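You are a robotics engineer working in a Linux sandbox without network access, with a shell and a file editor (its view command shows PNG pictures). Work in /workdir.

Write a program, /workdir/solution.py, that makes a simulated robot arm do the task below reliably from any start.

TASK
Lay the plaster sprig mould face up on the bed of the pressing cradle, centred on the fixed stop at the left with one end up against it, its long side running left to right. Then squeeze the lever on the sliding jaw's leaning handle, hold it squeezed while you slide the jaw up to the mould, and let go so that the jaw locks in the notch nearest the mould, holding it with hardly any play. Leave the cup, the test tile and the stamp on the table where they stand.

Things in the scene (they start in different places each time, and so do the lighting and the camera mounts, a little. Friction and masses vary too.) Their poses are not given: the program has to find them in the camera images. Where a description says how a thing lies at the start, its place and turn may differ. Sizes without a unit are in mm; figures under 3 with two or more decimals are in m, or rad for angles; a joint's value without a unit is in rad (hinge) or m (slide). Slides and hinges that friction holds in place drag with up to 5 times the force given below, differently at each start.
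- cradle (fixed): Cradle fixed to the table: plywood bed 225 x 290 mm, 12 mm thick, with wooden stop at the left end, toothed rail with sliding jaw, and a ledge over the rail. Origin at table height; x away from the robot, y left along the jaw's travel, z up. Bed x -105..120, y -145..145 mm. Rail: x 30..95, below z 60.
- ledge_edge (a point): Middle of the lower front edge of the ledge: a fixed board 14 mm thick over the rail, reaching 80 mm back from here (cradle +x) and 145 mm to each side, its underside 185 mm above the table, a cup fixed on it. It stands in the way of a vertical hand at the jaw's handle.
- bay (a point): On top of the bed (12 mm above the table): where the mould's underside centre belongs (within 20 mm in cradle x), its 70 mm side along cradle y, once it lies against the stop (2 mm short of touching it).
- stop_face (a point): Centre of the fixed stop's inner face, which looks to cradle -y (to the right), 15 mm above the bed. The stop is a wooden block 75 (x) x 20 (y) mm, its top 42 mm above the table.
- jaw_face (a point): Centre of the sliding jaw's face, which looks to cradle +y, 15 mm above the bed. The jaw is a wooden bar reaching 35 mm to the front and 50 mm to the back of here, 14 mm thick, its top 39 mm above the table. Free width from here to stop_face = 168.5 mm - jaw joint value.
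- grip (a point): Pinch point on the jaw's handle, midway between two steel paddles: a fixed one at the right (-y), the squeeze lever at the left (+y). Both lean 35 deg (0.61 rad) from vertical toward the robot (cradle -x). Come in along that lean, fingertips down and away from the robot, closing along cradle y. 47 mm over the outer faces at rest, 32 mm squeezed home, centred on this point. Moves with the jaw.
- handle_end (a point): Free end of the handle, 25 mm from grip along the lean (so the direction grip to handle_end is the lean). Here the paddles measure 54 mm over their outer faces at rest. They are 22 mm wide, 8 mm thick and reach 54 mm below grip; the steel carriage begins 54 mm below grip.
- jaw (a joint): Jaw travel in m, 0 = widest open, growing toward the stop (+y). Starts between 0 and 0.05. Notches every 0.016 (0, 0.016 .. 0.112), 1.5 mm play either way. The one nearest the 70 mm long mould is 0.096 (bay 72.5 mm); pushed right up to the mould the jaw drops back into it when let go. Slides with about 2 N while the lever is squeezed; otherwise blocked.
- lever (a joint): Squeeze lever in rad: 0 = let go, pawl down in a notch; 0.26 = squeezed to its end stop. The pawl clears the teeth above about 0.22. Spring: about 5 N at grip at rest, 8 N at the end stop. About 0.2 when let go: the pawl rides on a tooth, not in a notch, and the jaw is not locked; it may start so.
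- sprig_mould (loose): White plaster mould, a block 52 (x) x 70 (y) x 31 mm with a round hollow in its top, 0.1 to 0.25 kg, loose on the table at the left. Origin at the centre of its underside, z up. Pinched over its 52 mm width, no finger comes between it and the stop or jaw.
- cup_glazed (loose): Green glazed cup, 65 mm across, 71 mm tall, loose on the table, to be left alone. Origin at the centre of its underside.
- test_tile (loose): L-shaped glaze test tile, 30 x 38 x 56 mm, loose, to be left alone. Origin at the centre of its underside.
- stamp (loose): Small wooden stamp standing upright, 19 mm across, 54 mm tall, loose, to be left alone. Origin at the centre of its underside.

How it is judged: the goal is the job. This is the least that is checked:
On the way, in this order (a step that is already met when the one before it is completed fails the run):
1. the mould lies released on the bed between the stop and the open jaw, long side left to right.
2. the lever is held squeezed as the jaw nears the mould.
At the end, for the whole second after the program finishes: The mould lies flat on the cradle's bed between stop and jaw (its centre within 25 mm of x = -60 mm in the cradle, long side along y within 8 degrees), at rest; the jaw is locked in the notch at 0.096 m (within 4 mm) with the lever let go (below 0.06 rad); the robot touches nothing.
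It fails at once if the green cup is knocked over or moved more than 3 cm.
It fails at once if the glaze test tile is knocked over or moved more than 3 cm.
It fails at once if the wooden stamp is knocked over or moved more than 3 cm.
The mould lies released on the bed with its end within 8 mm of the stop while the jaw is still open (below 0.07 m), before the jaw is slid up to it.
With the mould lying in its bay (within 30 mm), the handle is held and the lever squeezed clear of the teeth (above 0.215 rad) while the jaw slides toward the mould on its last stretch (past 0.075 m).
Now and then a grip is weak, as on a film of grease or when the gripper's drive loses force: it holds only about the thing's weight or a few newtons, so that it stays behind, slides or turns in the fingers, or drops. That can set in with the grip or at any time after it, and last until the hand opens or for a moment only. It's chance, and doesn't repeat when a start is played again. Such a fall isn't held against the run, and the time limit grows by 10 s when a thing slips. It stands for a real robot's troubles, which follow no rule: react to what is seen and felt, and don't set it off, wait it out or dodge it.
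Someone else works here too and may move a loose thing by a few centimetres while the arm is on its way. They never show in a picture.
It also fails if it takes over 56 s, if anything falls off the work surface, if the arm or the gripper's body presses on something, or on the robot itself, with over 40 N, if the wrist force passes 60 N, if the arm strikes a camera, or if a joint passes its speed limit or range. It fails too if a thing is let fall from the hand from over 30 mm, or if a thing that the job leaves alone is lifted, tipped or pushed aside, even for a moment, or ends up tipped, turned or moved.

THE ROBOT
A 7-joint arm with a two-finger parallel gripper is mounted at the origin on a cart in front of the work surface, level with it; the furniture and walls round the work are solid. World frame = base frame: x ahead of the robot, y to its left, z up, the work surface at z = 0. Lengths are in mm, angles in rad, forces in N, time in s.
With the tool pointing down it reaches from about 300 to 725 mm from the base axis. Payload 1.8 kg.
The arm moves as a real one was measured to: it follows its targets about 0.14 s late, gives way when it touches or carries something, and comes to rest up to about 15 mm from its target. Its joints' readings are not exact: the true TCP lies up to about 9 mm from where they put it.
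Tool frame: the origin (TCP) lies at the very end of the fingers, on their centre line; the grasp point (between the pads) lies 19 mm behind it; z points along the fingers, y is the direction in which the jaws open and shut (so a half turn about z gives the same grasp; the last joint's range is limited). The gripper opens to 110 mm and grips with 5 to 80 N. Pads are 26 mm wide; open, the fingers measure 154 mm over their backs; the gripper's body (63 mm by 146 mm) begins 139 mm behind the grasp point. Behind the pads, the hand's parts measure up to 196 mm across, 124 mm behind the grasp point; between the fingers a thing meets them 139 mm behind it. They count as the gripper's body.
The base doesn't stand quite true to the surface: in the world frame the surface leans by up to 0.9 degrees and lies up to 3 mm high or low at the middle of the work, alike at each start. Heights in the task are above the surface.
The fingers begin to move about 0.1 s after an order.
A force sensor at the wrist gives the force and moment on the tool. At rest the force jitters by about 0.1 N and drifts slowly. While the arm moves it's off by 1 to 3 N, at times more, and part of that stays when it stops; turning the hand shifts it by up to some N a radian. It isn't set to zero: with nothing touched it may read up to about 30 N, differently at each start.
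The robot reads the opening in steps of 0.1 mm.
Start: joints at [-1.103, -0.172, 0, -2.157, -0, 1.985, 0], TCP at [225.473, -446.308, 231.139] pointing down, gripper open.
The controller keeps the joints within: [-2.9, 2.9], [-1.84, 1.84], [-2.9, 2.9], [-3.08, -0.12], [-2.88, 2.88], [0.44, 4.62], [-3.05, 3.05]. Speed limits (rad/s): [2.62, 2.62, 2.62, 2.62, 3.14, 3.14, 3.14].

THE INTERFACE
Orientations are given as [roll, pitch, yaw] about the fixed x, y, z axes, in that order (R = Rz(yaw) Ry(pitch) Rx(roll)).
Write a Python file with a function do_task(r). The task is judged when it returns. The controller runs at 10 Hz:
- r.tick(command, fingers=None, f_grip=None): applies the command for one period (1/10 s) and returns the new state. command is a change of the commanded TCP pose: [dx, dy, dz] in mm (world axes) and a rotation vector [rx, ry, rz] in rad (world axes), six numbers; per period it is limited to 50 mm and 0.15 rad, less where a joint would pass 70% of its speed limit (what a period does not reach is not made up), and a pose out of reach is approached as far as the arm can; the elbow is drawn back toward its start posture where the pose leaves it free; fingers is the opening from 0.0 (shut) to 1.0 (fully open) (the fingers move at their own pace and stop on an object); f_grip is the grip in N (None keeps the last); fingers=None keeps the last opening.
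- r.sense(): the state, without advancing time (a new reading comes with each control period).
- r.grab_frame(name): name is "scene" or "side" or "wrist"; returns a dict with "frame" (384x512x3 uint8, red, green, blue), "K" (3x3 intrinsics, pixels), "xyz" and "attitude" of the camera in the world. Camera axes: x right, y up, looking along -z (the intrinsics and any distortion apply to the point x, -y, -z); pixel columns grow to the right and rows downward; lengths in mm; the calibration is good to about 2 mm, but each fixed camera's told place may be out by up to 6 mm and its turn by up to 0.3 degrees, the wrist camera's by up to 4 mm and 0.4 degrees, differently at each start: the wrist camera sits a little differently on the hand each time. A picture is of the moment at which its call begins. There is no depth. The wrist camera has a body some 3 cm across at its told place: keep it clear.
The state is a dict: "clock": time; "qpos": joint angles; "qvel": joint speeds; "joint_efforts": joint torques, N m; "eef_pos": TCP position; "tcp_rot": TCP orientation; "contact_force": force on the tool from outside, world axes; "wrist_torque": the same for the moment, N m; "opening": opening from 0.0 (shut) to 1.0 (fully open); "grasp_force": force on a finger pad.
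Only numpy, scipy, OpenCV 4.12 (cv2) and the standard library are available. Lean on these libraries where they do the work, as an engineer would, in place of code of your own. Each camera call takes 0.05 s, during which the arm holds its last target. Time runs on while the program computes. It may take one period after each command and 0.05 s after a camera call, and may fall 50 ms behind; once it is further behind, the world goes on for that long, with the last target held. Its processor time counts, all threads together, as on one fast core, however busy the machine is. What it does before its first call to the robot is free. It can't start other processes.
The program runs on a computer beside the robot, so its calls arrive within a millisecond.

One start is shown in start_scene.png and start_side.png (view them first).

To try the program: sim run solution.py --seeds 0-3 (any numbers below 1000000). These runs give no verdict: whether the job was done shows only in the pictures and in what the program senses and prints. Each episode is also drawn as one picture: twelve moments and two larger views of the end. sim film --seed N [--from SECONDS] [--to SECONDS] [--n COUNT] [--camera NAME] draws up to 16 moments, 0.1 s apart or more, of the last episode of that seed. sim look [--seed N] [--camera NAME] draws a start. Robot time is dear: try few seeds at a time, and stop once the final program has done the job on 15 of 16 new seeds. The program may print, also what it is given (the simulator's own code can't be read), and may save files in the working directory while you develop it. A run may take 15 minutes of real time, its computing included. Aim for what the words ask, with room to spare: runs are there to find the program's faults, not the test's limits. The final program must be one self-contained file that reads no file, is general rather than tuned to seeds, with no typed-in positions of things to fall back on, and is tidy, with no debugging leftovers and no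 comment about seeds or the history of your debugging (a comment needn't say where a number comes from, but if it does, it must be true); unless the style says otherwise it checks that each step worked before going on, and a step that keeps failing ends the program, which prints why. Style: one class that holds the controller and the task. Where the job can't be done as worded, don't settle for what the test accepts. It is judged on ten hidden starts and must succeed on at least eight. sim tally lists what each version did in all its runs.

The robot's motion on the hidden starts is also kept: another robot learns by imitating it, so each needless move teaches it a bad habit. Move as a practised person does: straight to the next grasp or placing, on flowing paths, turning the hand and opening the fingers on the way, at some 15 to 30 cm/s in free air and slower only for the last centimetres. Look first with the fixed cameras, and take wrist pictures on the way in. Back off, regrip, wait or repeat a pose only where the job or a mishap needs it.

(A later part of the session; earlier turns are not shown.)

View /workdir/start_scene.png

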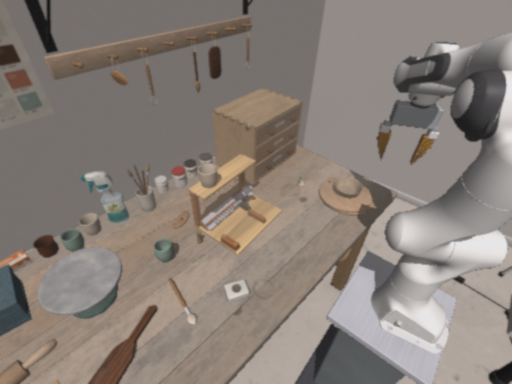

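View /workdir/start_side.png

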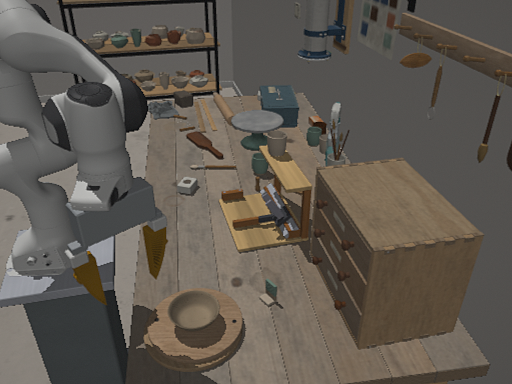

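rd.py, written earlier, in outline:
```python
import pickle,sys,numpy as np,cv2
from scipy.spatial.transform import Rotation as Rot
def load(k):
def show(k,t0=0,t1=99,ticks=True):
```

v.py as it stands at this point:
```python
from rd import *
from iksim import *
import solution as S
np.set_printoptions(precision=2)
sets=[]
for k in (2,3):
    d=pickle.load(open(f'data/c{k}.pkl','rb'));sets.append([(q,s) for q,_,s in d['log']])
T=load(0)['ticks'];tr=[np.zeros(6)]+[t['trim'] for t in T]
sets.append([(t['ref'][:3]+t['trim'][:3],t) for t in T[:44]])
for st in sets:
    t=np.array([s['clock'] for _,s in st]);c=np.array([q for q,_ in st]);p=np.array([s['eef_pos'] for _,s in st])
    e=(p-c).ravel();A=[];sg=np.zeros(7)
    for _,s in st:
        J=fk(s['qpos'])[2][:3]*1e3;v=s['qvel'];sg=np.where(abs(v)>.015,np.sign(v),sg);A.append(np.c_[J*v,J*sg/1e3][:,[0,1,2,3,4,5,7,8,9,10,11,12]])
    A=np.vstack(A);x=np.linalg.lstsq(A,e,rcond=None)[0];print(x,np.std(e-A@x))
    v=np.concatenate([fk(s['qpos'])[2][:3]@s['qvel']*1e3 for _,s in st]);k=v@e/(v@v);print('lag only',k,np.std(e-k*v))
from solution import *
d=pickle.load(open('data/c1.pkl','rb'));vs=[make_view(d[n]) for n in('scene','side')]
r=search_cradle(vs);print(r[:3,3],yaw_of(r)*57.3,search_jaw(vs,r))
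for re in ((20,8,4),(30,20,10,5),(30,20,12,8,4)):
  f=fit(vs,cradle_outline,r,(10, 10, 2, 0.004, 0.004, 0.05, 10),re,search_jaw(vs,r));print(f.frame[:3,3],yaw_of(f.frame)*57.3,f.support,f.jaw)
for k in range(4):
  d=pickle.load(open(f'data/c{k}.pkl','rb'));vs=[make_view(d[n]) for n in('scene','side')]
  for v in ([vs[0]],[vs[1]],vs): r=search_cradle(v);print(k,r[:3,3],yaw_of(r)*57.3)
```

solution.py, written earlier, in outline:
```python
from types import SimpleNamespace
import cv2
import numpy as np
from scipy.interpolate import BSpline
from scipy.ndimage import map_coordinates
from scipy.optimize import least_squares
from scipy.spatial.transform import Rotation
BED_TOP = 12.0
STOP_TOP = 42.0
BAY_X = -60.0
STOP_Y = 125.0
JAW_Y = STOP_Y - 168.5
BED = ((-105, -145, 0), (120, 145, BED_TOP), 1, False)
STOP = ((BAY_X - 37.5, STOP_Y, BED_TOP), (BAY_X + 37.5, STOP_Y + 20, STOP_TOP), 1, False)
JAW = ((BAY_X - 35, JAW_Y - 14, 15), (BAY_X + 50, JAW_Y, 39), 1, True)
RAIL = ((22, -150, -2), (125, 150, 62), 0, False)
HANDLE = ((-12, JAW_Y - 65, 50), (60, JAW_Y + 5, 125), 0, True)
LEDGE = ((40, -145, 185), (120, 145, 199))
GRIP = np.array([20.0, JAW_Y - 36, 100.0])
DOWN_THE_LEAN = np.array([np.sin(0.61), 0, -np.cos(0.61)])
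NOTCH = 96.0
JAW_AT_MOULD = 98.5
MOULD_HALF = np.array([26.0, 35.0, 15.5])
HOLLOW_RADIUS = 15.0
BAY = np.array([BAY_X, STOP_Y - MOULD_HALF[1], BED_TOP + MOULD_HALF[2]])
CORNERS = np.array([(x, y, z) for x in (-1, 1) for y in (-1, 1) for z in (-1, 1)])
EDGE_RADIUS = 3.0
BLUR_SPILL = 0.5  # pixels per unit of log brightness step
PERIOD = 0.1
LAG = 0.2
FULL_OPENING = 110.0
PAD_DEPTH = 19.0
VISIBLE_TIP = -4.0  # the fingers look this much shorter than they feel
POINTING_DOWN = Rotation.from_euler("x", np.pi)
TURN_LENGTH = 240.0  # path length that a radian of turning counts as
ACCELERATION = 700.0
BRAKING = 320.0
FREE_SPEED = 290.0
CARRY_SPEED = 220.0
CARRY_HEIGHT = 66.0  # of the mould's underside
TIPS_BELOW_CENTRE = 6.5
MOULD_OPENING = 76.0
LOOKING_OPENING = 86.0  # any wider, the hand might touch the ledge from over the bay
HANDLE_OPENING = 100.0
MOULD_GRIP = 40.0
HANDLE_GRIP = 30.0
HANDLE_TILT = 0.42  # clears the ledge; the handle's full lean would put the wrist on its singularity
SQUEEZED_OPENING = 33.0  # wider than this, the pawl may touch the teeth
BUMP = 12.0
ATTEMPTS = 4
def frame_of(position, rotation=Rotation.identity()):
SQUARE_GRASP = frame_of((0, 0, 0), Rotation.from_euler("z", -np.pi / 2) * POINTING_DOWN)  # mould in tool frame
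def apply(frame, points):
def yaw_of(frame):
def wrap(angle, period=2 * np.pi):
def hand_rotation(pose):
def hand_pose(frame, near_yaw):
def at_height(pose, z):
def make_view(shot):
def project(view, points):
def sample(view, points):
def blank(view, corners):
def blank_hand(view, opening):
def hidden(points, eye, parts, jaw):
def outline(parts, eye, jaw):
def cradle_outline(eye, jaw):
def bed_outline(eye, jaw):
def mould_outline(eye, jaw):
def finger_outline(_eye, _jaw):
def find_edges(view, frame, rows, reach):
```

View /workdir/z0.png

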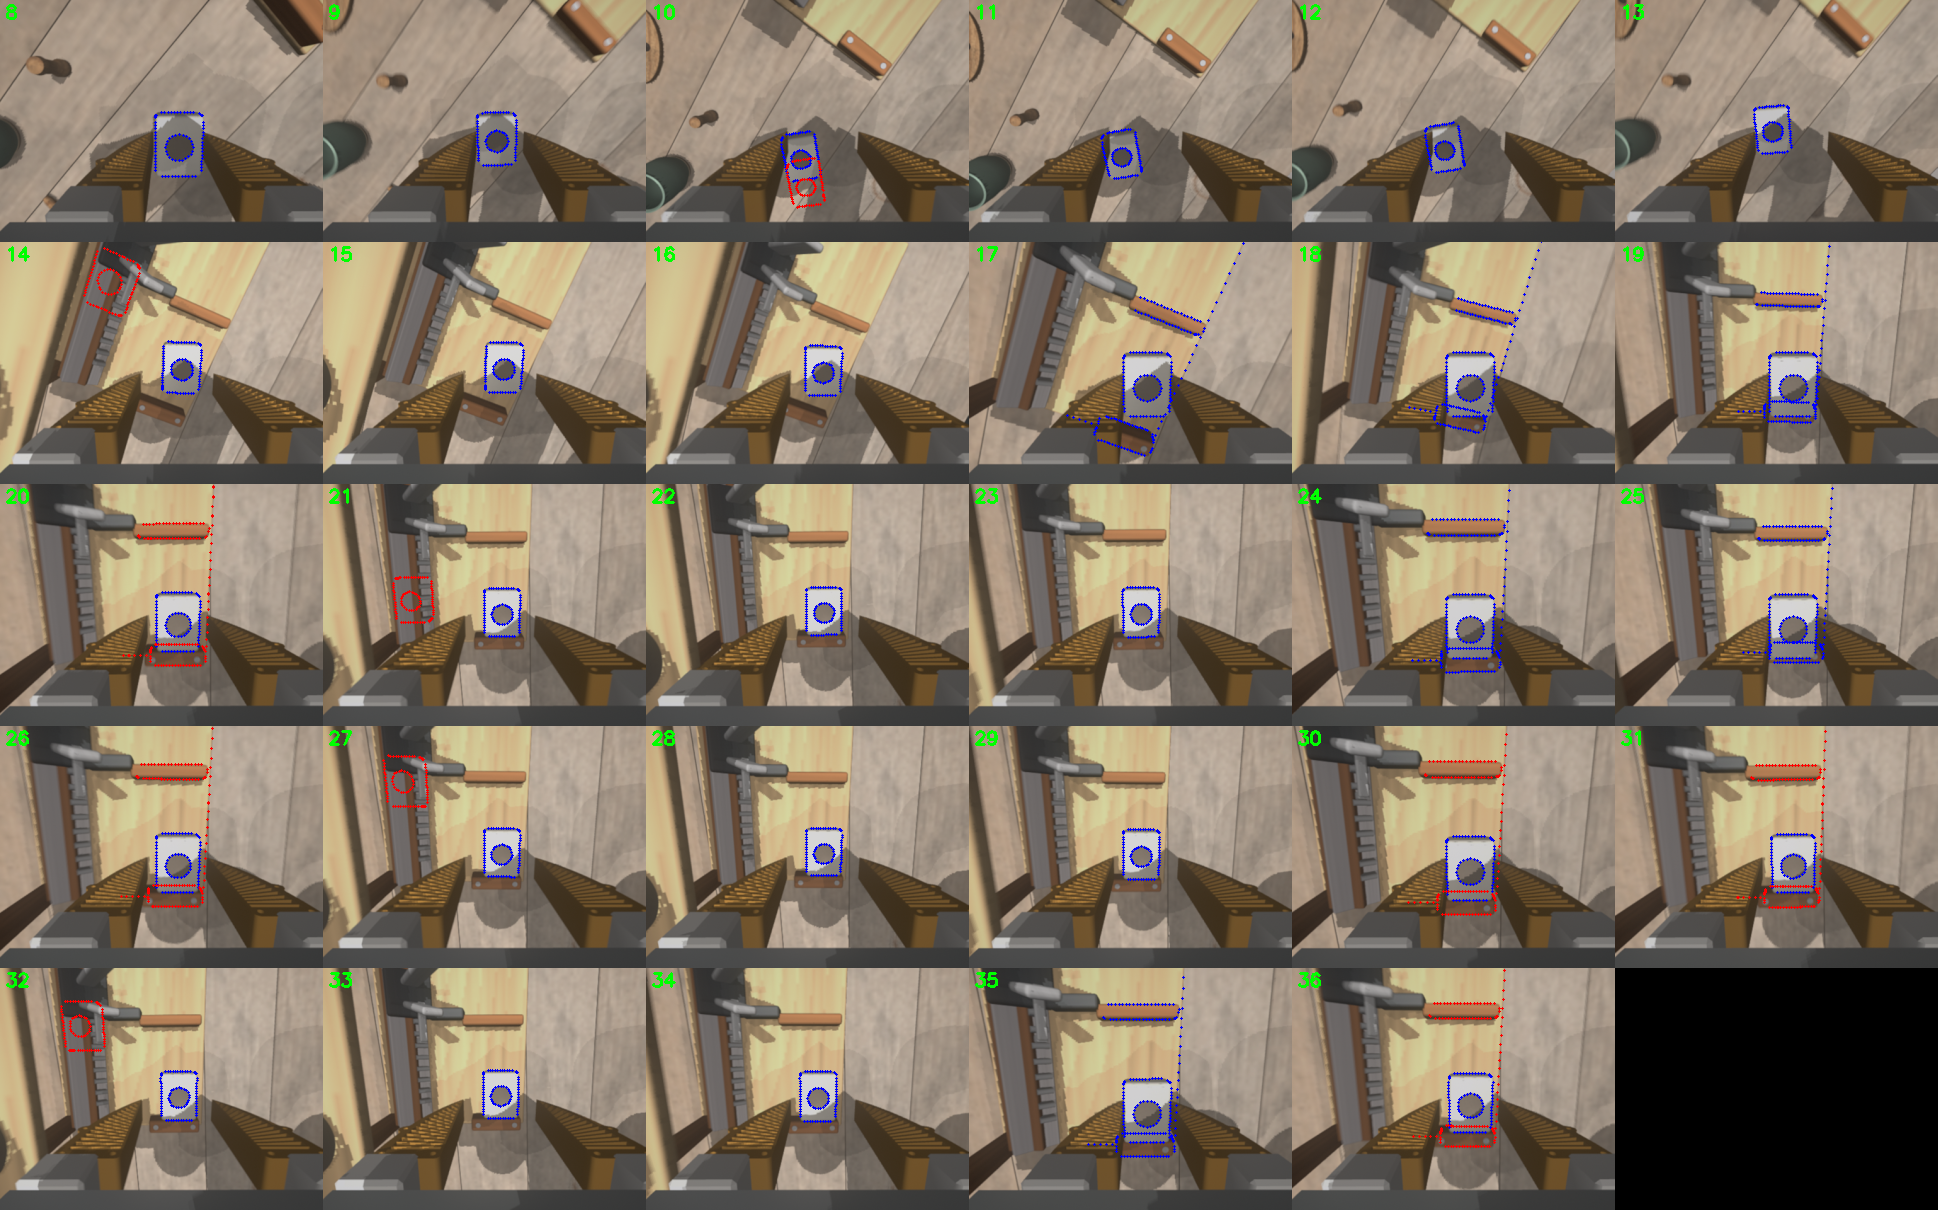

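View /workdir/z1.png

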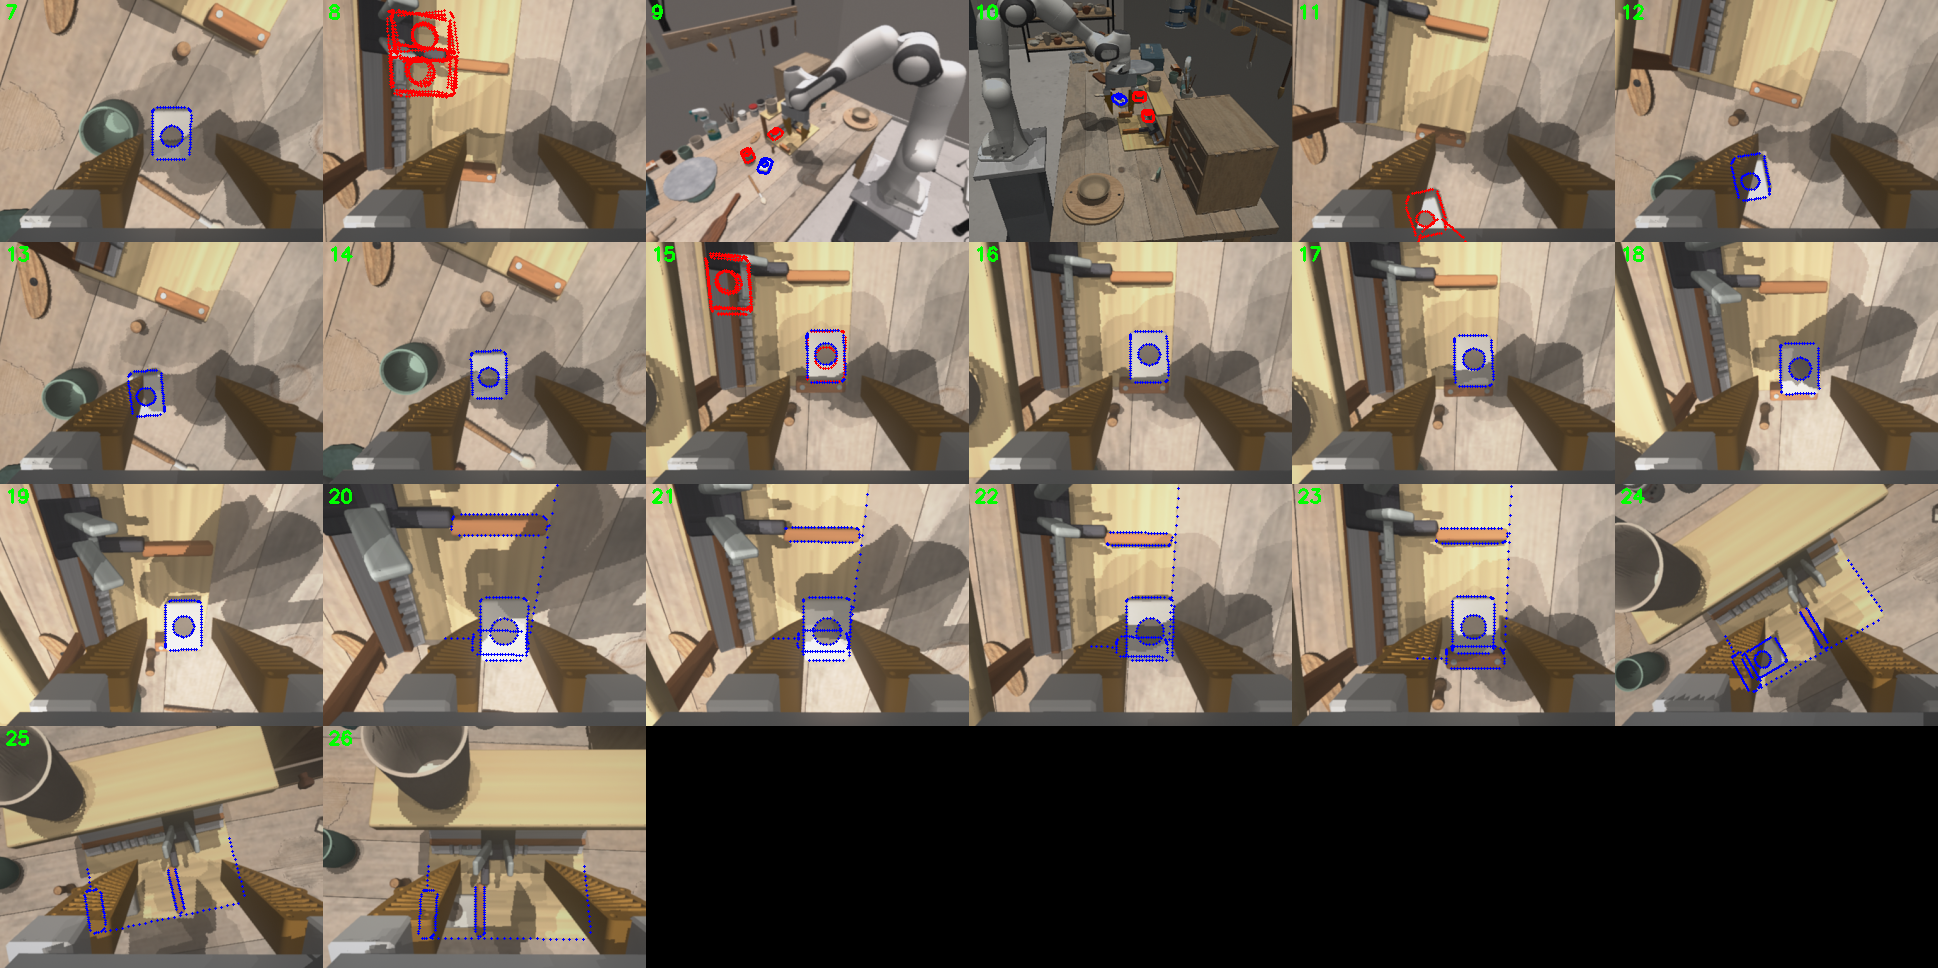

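```bash
cd /workdir; python3 rd.py 8 3.2 7 | cut -c1-170; python3 rd.py 7 0 4 x; cat > v.py <<'E'
from rd import *
import solution as S
def wv(L,i):
    f=L['frames'][i];v=S.make_view(f);t=L['ticks'][0];v.tool=np.linalg.inv(v.from_world)@t['mount'];sh=v.tool[:3,:3]@t['mount_error'];v.eye=v.eye-sh;v.from_world=v.from_world@S.frame_of(sh);return v
L=load(7);ims=[]
for i in (3,17,20):
    v=wv(L,i);g=[g for g in L['fits'] if g['n']-1==i and g['model']=='bed_outline'][0]
    rows=S.bed_outline(S.apply(np.linalg.inv(g['frame']),v.eye),g['jaw'])
    im=cv2.cvtColor(np.clip(v.warmth*230+30,0,255).astype('u1'),cv2.COLOR_GRAY2BGR)
    im=cv2.resize(im,None,fx=3,fy=3,interpolation=cv2.INTER_CUBIC)
    seen,found,px,ac=S.find_edges(v,g['frame'],rows,6)
    for u in (S.project(v,S.apply(g['frame'],rows[:,:3]))+.5)*3-.5: cv2.circle(im,tuple(np.round(u).astype(int)),1,(255,0,0),-1)
    for u in (px+.5)*3-.5: cv2.circle(im,tuple(np.round(u).astype(int)),1,(0,0,255),-1)
    ims.append(im[:950,(0 if i==3 else 450):][:,:650])
cv2.imwrite('z0.png',np.hstack(ims))
for k in range(1,9):
    T=load(k)['ticks']
    for a,b in zip(T,T[1:]):
        if 'pick' in b['who'] and a['eef_pos'][2]-a['mould'][2,3]>20>=b['eef_pos'][2]-b['mould'][2,3]:
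            print(k,b['clock'],(a['eef_pos']-a['ref'][:3]),(b['eef_pos']-b['ref'][:3]),b['trim'][:3])
E
python3 v.py
```

View /workdir/z0.png

```text
      fit 4 track_mould mould_outline [-69.4 283.8   7.1] [ 0.1  0.1 25.2] jaw 0.0 sup 0.12 hits 8/0  28ms
      fit 4 find_mould mould_outline [-46.6 294.5   5.9] [ 0.1  0.1 24.8] jaw 0.0 sup 1.00 hits 46/0  28ms
3.25 glide/pick_mould           [-99.5 241.1 167.4] e [-29.8 -33.3  19.9] tr [-1.8 -4.8  1.0] F [-2.7  0.7  0.5] w 110.0 g 0.0 yaw -66
3.35 glide/pick_mould           [-86.2 258.3 158.1] e [-35.1 -32.5  33.7] tr [-1.7 -4.8  0.9] F [-1.6  0.2  1.8] w 110.0 g 0.0 yaw -68
      fit 5 track_mould mould_outline [-47.9 292.6  10.2] [ 0.1  0.1 25.1] jaw 0.0 sup 0.98 hits 85/0  16ms
3.50 glide/pick_mould           [-65.5 279.1 134.2] e [-17.8 -13.5  33.8] tr [-1.6 -4.8  0.9] F [-0.1 -0.5  1.7] w 110.0 g 0.0 yaw -68
3.60 glide/pick_mould           [-58.6 284.5 111.0] e [-10.9  -8.1  35.7] tr [-1.5 -4.7  1.0] F [1.0 0.2 1.7] w 110.0 g 0.0 yaw -68
      fit 6 track_mould mould_outline [-48.2 291.8  12.3] [ 0.1  0.1 25.0] jaw 0.0 sup 1.00 hits 90/0  15ms
3.75 glide/pick_mould           [-55.2 285.7  74.6] e [-7.1 -6.0 18.8] tr [-1.1 -4.5  1.2] F [ 0.0  0.5 -1.3] w 110.0 g 0.0 yaw -68
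3.85 glide/pick_mould           [-53.8 286.1  57.3] e [-5.7 -5.7 19.5] tr [-0.6 -4.0  2.1] F [ 0.6 -0.8  0.8] w 86.1 g 0.0 yaw -68
      fit 7 track_mould mould_outline [-48.1 291.6  13.0] [ 0.1  0.1 25.0] jaw 0.0 sup 1.00 hits 90/0  20ms
4.00 glide/pick_mould           [-52.3 287.2  38.3] e [-4.3 -4.4 12.5] tr [ 0.0 -3.3  3.4] F [-0.8 -1.1 -0.7] w 76.4 g 0.4 yaw -68
4.10 glide/pick_mould           [-51.4 287.9  30.2] e [-3.3 -3.7 13.2] tr [ 1.0 -2.2  5.3] F [-0.3 -0.1 -0.5] w 76.1 g 0.1 yaw -68
4.20 glide/pick_mould           [-50.0 288.6  24.0] e [-2.0 -3.0 13.1] tr [ 2.0 -1.0  6.5] F [ 0.1 -0.7  0.3] w 76.0 g 0.2 yaw -68
4.30 glide/pick_mould           [-48.9 289.4  18.9] e [-0.8 -2.2 12.3] tr [2.7 0.0 7.1] F [-0.5 -0.2  0.5] w 76.0 g 0.3 yaw -68
4.40 glide/pick_mould           [-47.9 290.1  14.9] e [ 0.1 -1.5  8.4] tr [3.0 0.8 6.5] F [-0.9 -0.0 -0.2] w 76.0 g 0.3 yaw -68
4.50 settle/pick_mould          [-47.1 290.2  12.4] e [ 1.0 -1.4  6.0] tr [3.0 1.3 5.1] F [-0.5 -0.1  0.1] w 76.0 g 0.3 yaw -68
4.60 settle/pick_mould          [-46.1 290.0  11.2] e [ 1.9 -1.7  4.7] tr [2.6 1.8 3.0] F [-0.1 -0.5  0.0] w 76.0 g 0.3 yaw -68
4.70 settle/pick_mould          [-45.8 290.1  10.1] e [ 2.2 -1.5  3.7] tr [1.9 2.4 1.4] F [-0.5 -0.1  0.4] w 76.0 g 0.3 yaw -68
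4.80 settle/pick_mould          [-45.9 290.4   9.1] e [ 2.1 -1.2  2.6] tr [1.2 2.9 0.1] F [ 0.2 -0.0  0.7] w 76.0 g 0.3 yaw -68
4.90 close_fingers/pick_mould   [-46.3 290.7   7.9] e [ 1.8 -0.9  1.4] tr [ 0.4  3.3 -0.8] F [-0.2 -0.1 -0.1] w 76.0 g 0.2 yaw -68
5.00 close_fingers/pick_mould   [-46.5 291.0   6.7] e [ 1.6 -0.6  0.2] tr [ 0.4  3.3 -0.8] F [-1.2 -2.0 -1.0] w 50.2 g 22.0 yaw -68
5.10 close_fingers/pick_mould   [-46.3 291.2   6.6] e [ 1.8 -0.5  0.1] tr [ 0.4  3.3 -0.8] F [-0.6 -0.6  4.7] w 49.7 g 39.9 yaw -68
5.20 glide/move                 [-46.2 291.3   6.6] e [ 1.8 -0.3 -6.9] tr [ 0.4  3.3 -0.8] F [-0.3 -0.4  2.3] w 49.8 g 23.8 yaw -68
5.30 glide/move                 [-46.2 291.8   7.0] e [  1.8   0.2 -20.5] tr [-0.2  3.4 -0.9] F [ 0.2 -0.1 -1.9] w 50.6 g 14.5 yaw -68
5.40 glide/move                 [-46.0 293.2  10.5] e [  2.0   1.6 -37.0] tr [-0.6  3.4 -1.0] F [-0.1 -0.6 -4.5] w 50.5 g 14.4 yaw -68
5.50 glide/move                 [-45.8 293.9  21.7] e [  2.2   2.3 -45.7] tr [-0.7  3.3 -0.7] F [-0.3 -0.5 -4.0] w 49.2 g 14.4 yaw -68
5.60 glide/move                 [-43.8 294.2  41.0] e [  7.2  15.4 -37.6] tr [-0.9  3.1 -0.2] F [-0.4  0.3 -0.7] w 11.7 g 0.0 yaw -69
5.70 glide/move                 [-42.6 289.5  61.8] e [ 12.9  28.7 -20.1] tr [-1.3  2.9  0.3] F [1.0 1.3 0.9] w 1.4 g 0.0 yaw -70
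5.80 glide/move                 [-41.8 278.1  76.4] e [18.2 35.6 -7.1] tr [-1.7  3.1  0.8] F [0.8 1.0 1.1] w 0.5 g 0.0 yaw -72
5.90 glide/move                 [-45.1 260.4  82.2] e [19.4 36.2 -2.2] tr [-2.5  3.1  1.0] F [-0.4  0.8  0.6] w 0.5 g 0.0 yaw -73
6.00 glide/move                 [-51.2 240.3  82.4] e [17.8 34.3 -2.5] tr [-3.4  3.2  1.0] F [0.2 3.4 0.6] w 0.5 g 0.0 yaw -75
6.10 glide/move                 [-57.0 220.3  80.6] e [16.5 32.7 -4.6] tr [-4.1  3.3  1.1] F [ 0.2  0.5 -0.5] w 0.5 g 0.0 yaw -77
6.20 glide/move                 [-62.5 200.8  78.9] e [15.5 31.4 -6.2] tr [-4.8  3.7  1.4] F [-0.7 -0.6 -0.5] w 0.5 g 0.0 yaw -78
6.30 glide/move                 [-68.0 181.7  78.1] e [14.5 30.7 -6.5] tr [-5.3  4.1  1.9] F [-0.6  0.3 -0.2] w 0.5 g 0.0 yaw -80
6.40 glide/move                 [-73.4 163.2  78.3] e [13.6 30.4 -5.3] tr [-5.8  4.6  2.5] F [0.1 0.3 0.3] w 0.5 g 0.0 yaw -81
6.50 glide/move                 [-78.8 144.9  78.5] e [12.6 30.3 -3.3] tr [-6.2  5.1  3.0] F [ 2.0 -0.6 -0.5] w 0.5 g 0.0 yaw -83
6.60 glide/move                 [-84.2 126.7  78.2] e [11.7 30.2 -0.5] tr [-6.5  5.6  3.6] F [-0.0 -1.6 -0.6] w 0.5 g 0.0 yaw -85
6.70 glide/move                 [-89.5 108.7  76.5] e [10.7 29.6  3.8] tr [-6.7  6.1  4.0] F [-1.0  0.4 -0.3] w 0.5 g 0.0 yaw -86
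6.80 glide/move                 [-94.5  91.5  72.4] e [ 8.3 22.7 13.4] tr [-6.9  6.6  4.5] F [ 0.7 -1.0 -0.3] w 0.5 g 0.0 yaw -87
6.90 glide/move                 [-98.7  78.3  64.0] e [ 4.1  9.4 18.5] tr [-7.0  7.1  5.1] F [-0.1 -1.8  0.5] w 0.5 g 0.0 yaw -87
7.00 glide/move                 [-103.4   72.2   53.7] e [-0.6  3.4 17.7] tr [-7.3  7.3  6.9] F [ 0.6 -0.6 -0.9] w 0.5 g 0.0 yaw -87
      fit 0 calibrate_wrist_camera finger_outline [-275.0 -420.0  243.3] [180.0   0.3 -55.4] jaw 0.0 sup 1.00 hits 56/0  27ms
      fit 2 find_cradle cradle_outline [ -9.1 -14.0  11.6] [ 0.3  0.2 -0.7] jaw 32.2 sup 0.84 hits 204/48  59ms
      fit 2 find_cradle cradle_outline [ -3.7 -19.2  11.2] [ 0.1 -0.1 -0.7] jaw 32.0 sup 0.83 hits 187/44  59ms
      fit 2 find_mould mould_outline [-82.2 293.4  27.9] [ 0.4 -0.1 46.0] jaw 0.0 sup 1.00 hits 90/0  24ms
      fit 2 find_mould mould_outline [102.5 431.5  28.2] [ 0.2 -0.3 81.0] jaw 0.0 sup 0.43 hits 39/0  24ms
      fit 2 find_mould mould_outline [69.4 70.4 26.7] [ -0.2  -0.2 176.9] jaw 0.0 sup 0.58 hits 52/0  31ms
      fit 3 track_cradle bed_outline [  4.6 -11.4  17.8] [ 0.3  0.1 -0.3] jaw 32.5 sup 0.61 hits 81/26  47ms
      fit 3 track_cradle bed_outline [  4.6 -11.5  18.0] [ 0.3  0.1 -0.2] jaw 32.6 sup 0.60 hits 79/25  47ms
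      fit 4 track_mould mould_outline [-80.4 297.7  28.5] [ 0.4 -0.1 45.1] jaw 0.0 sup 0.46 hits 11/0  24ms
      fit 4 find_mould mould_outline [-72.2 307.0  25.9] [ 0.3 -0.0 45.5] jaw 0.0 sup 1.00 hits 25/0  16ms
      fit 5 track_mould mould_outline [-72.8 304.4  26.1] [ 0.4 -0.1 45.2] jaw 0.0 sup 0.85 hits 64/0  31ms
      fit 6 track_mould mould_outline [-73.5 302.3  25.6] [ 0.4 -0.1 44.6] jaw 0.0 sup 0.97 hits 87/0  24ms
      fit 7 track_mould mould_outline [-74.0 299.4  27.3] [ 0.4 -0.1 44.7] jaw 0.0 sup 1.00 hits 90/0  20ms
1 4.675 [ 0.5 -0.8 16.7] [ 0.7 -0.5 13.3] [-0.3  1.7  1.0]
2 4.1 [-0.8 -0.8 18.3] [-1.2  0.7 14.3] [-0.3  2.7  1.3]
3 4.3167 [ 0.3 -0.9 15.4] [ 0.0 -0.5 10.9] [ 0.9 -0.1  2.8]
4 4.3167 [ 0.3 -0.9 15.4] [ 0.0 -0.5 10.9] [ 0.9 -0.1  2.8]
5 3.7 [-1.0 -7.3 20.4] [-1.5 -4.6 16.5] [-2.2  3.5  2.5]
6 4.1667 [-0.5 -4.4 17.5] [-1.8 -2.7 12.9] [-1.9  2.3  3.9]
7 3.8 [-2.7 -3.1 14.9] [-1.5 -3.2 13.4] [ 0.8 -1.0  4.8]
7 7.1 [-16.4   0.3  23.3] [-13.8  -2.1  14.6] [ 1.2 -0.7  4.4]
7 12.55 [-4.5 -0.7 20.5] [-4.5 -0.4 14.2] [-1.3 -4.4  3.1]
7 16.8 [-6.5  1.2 18.3] [-6.0  1.1 12.6] [-2.2  0.2  1.3]
7 20.6 [-6.4 -0.1 19.0] [-6.0 -0.2 12.9] [-2.3 -0.3  1.3]
7 24.75 [-6.5  1.0 18.3] [-5.9  0.9 12.6] [-2.2 -0.4  1.3]
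8 4.1 [-4.5 -4.2 12.5] [-3.5 -3.6 13.2] [ 0.9 -2.3  5.4]
8 10.85 [-10.2   1.7  22.2] [-8.9 -0.1 16.1] [ 2.2 -1.3  5.6]
8 16.8083 [ -0.8 -12.2  18.3] [-1.8 -4.1 14.9] [-0.4  3.7  4.7]
```

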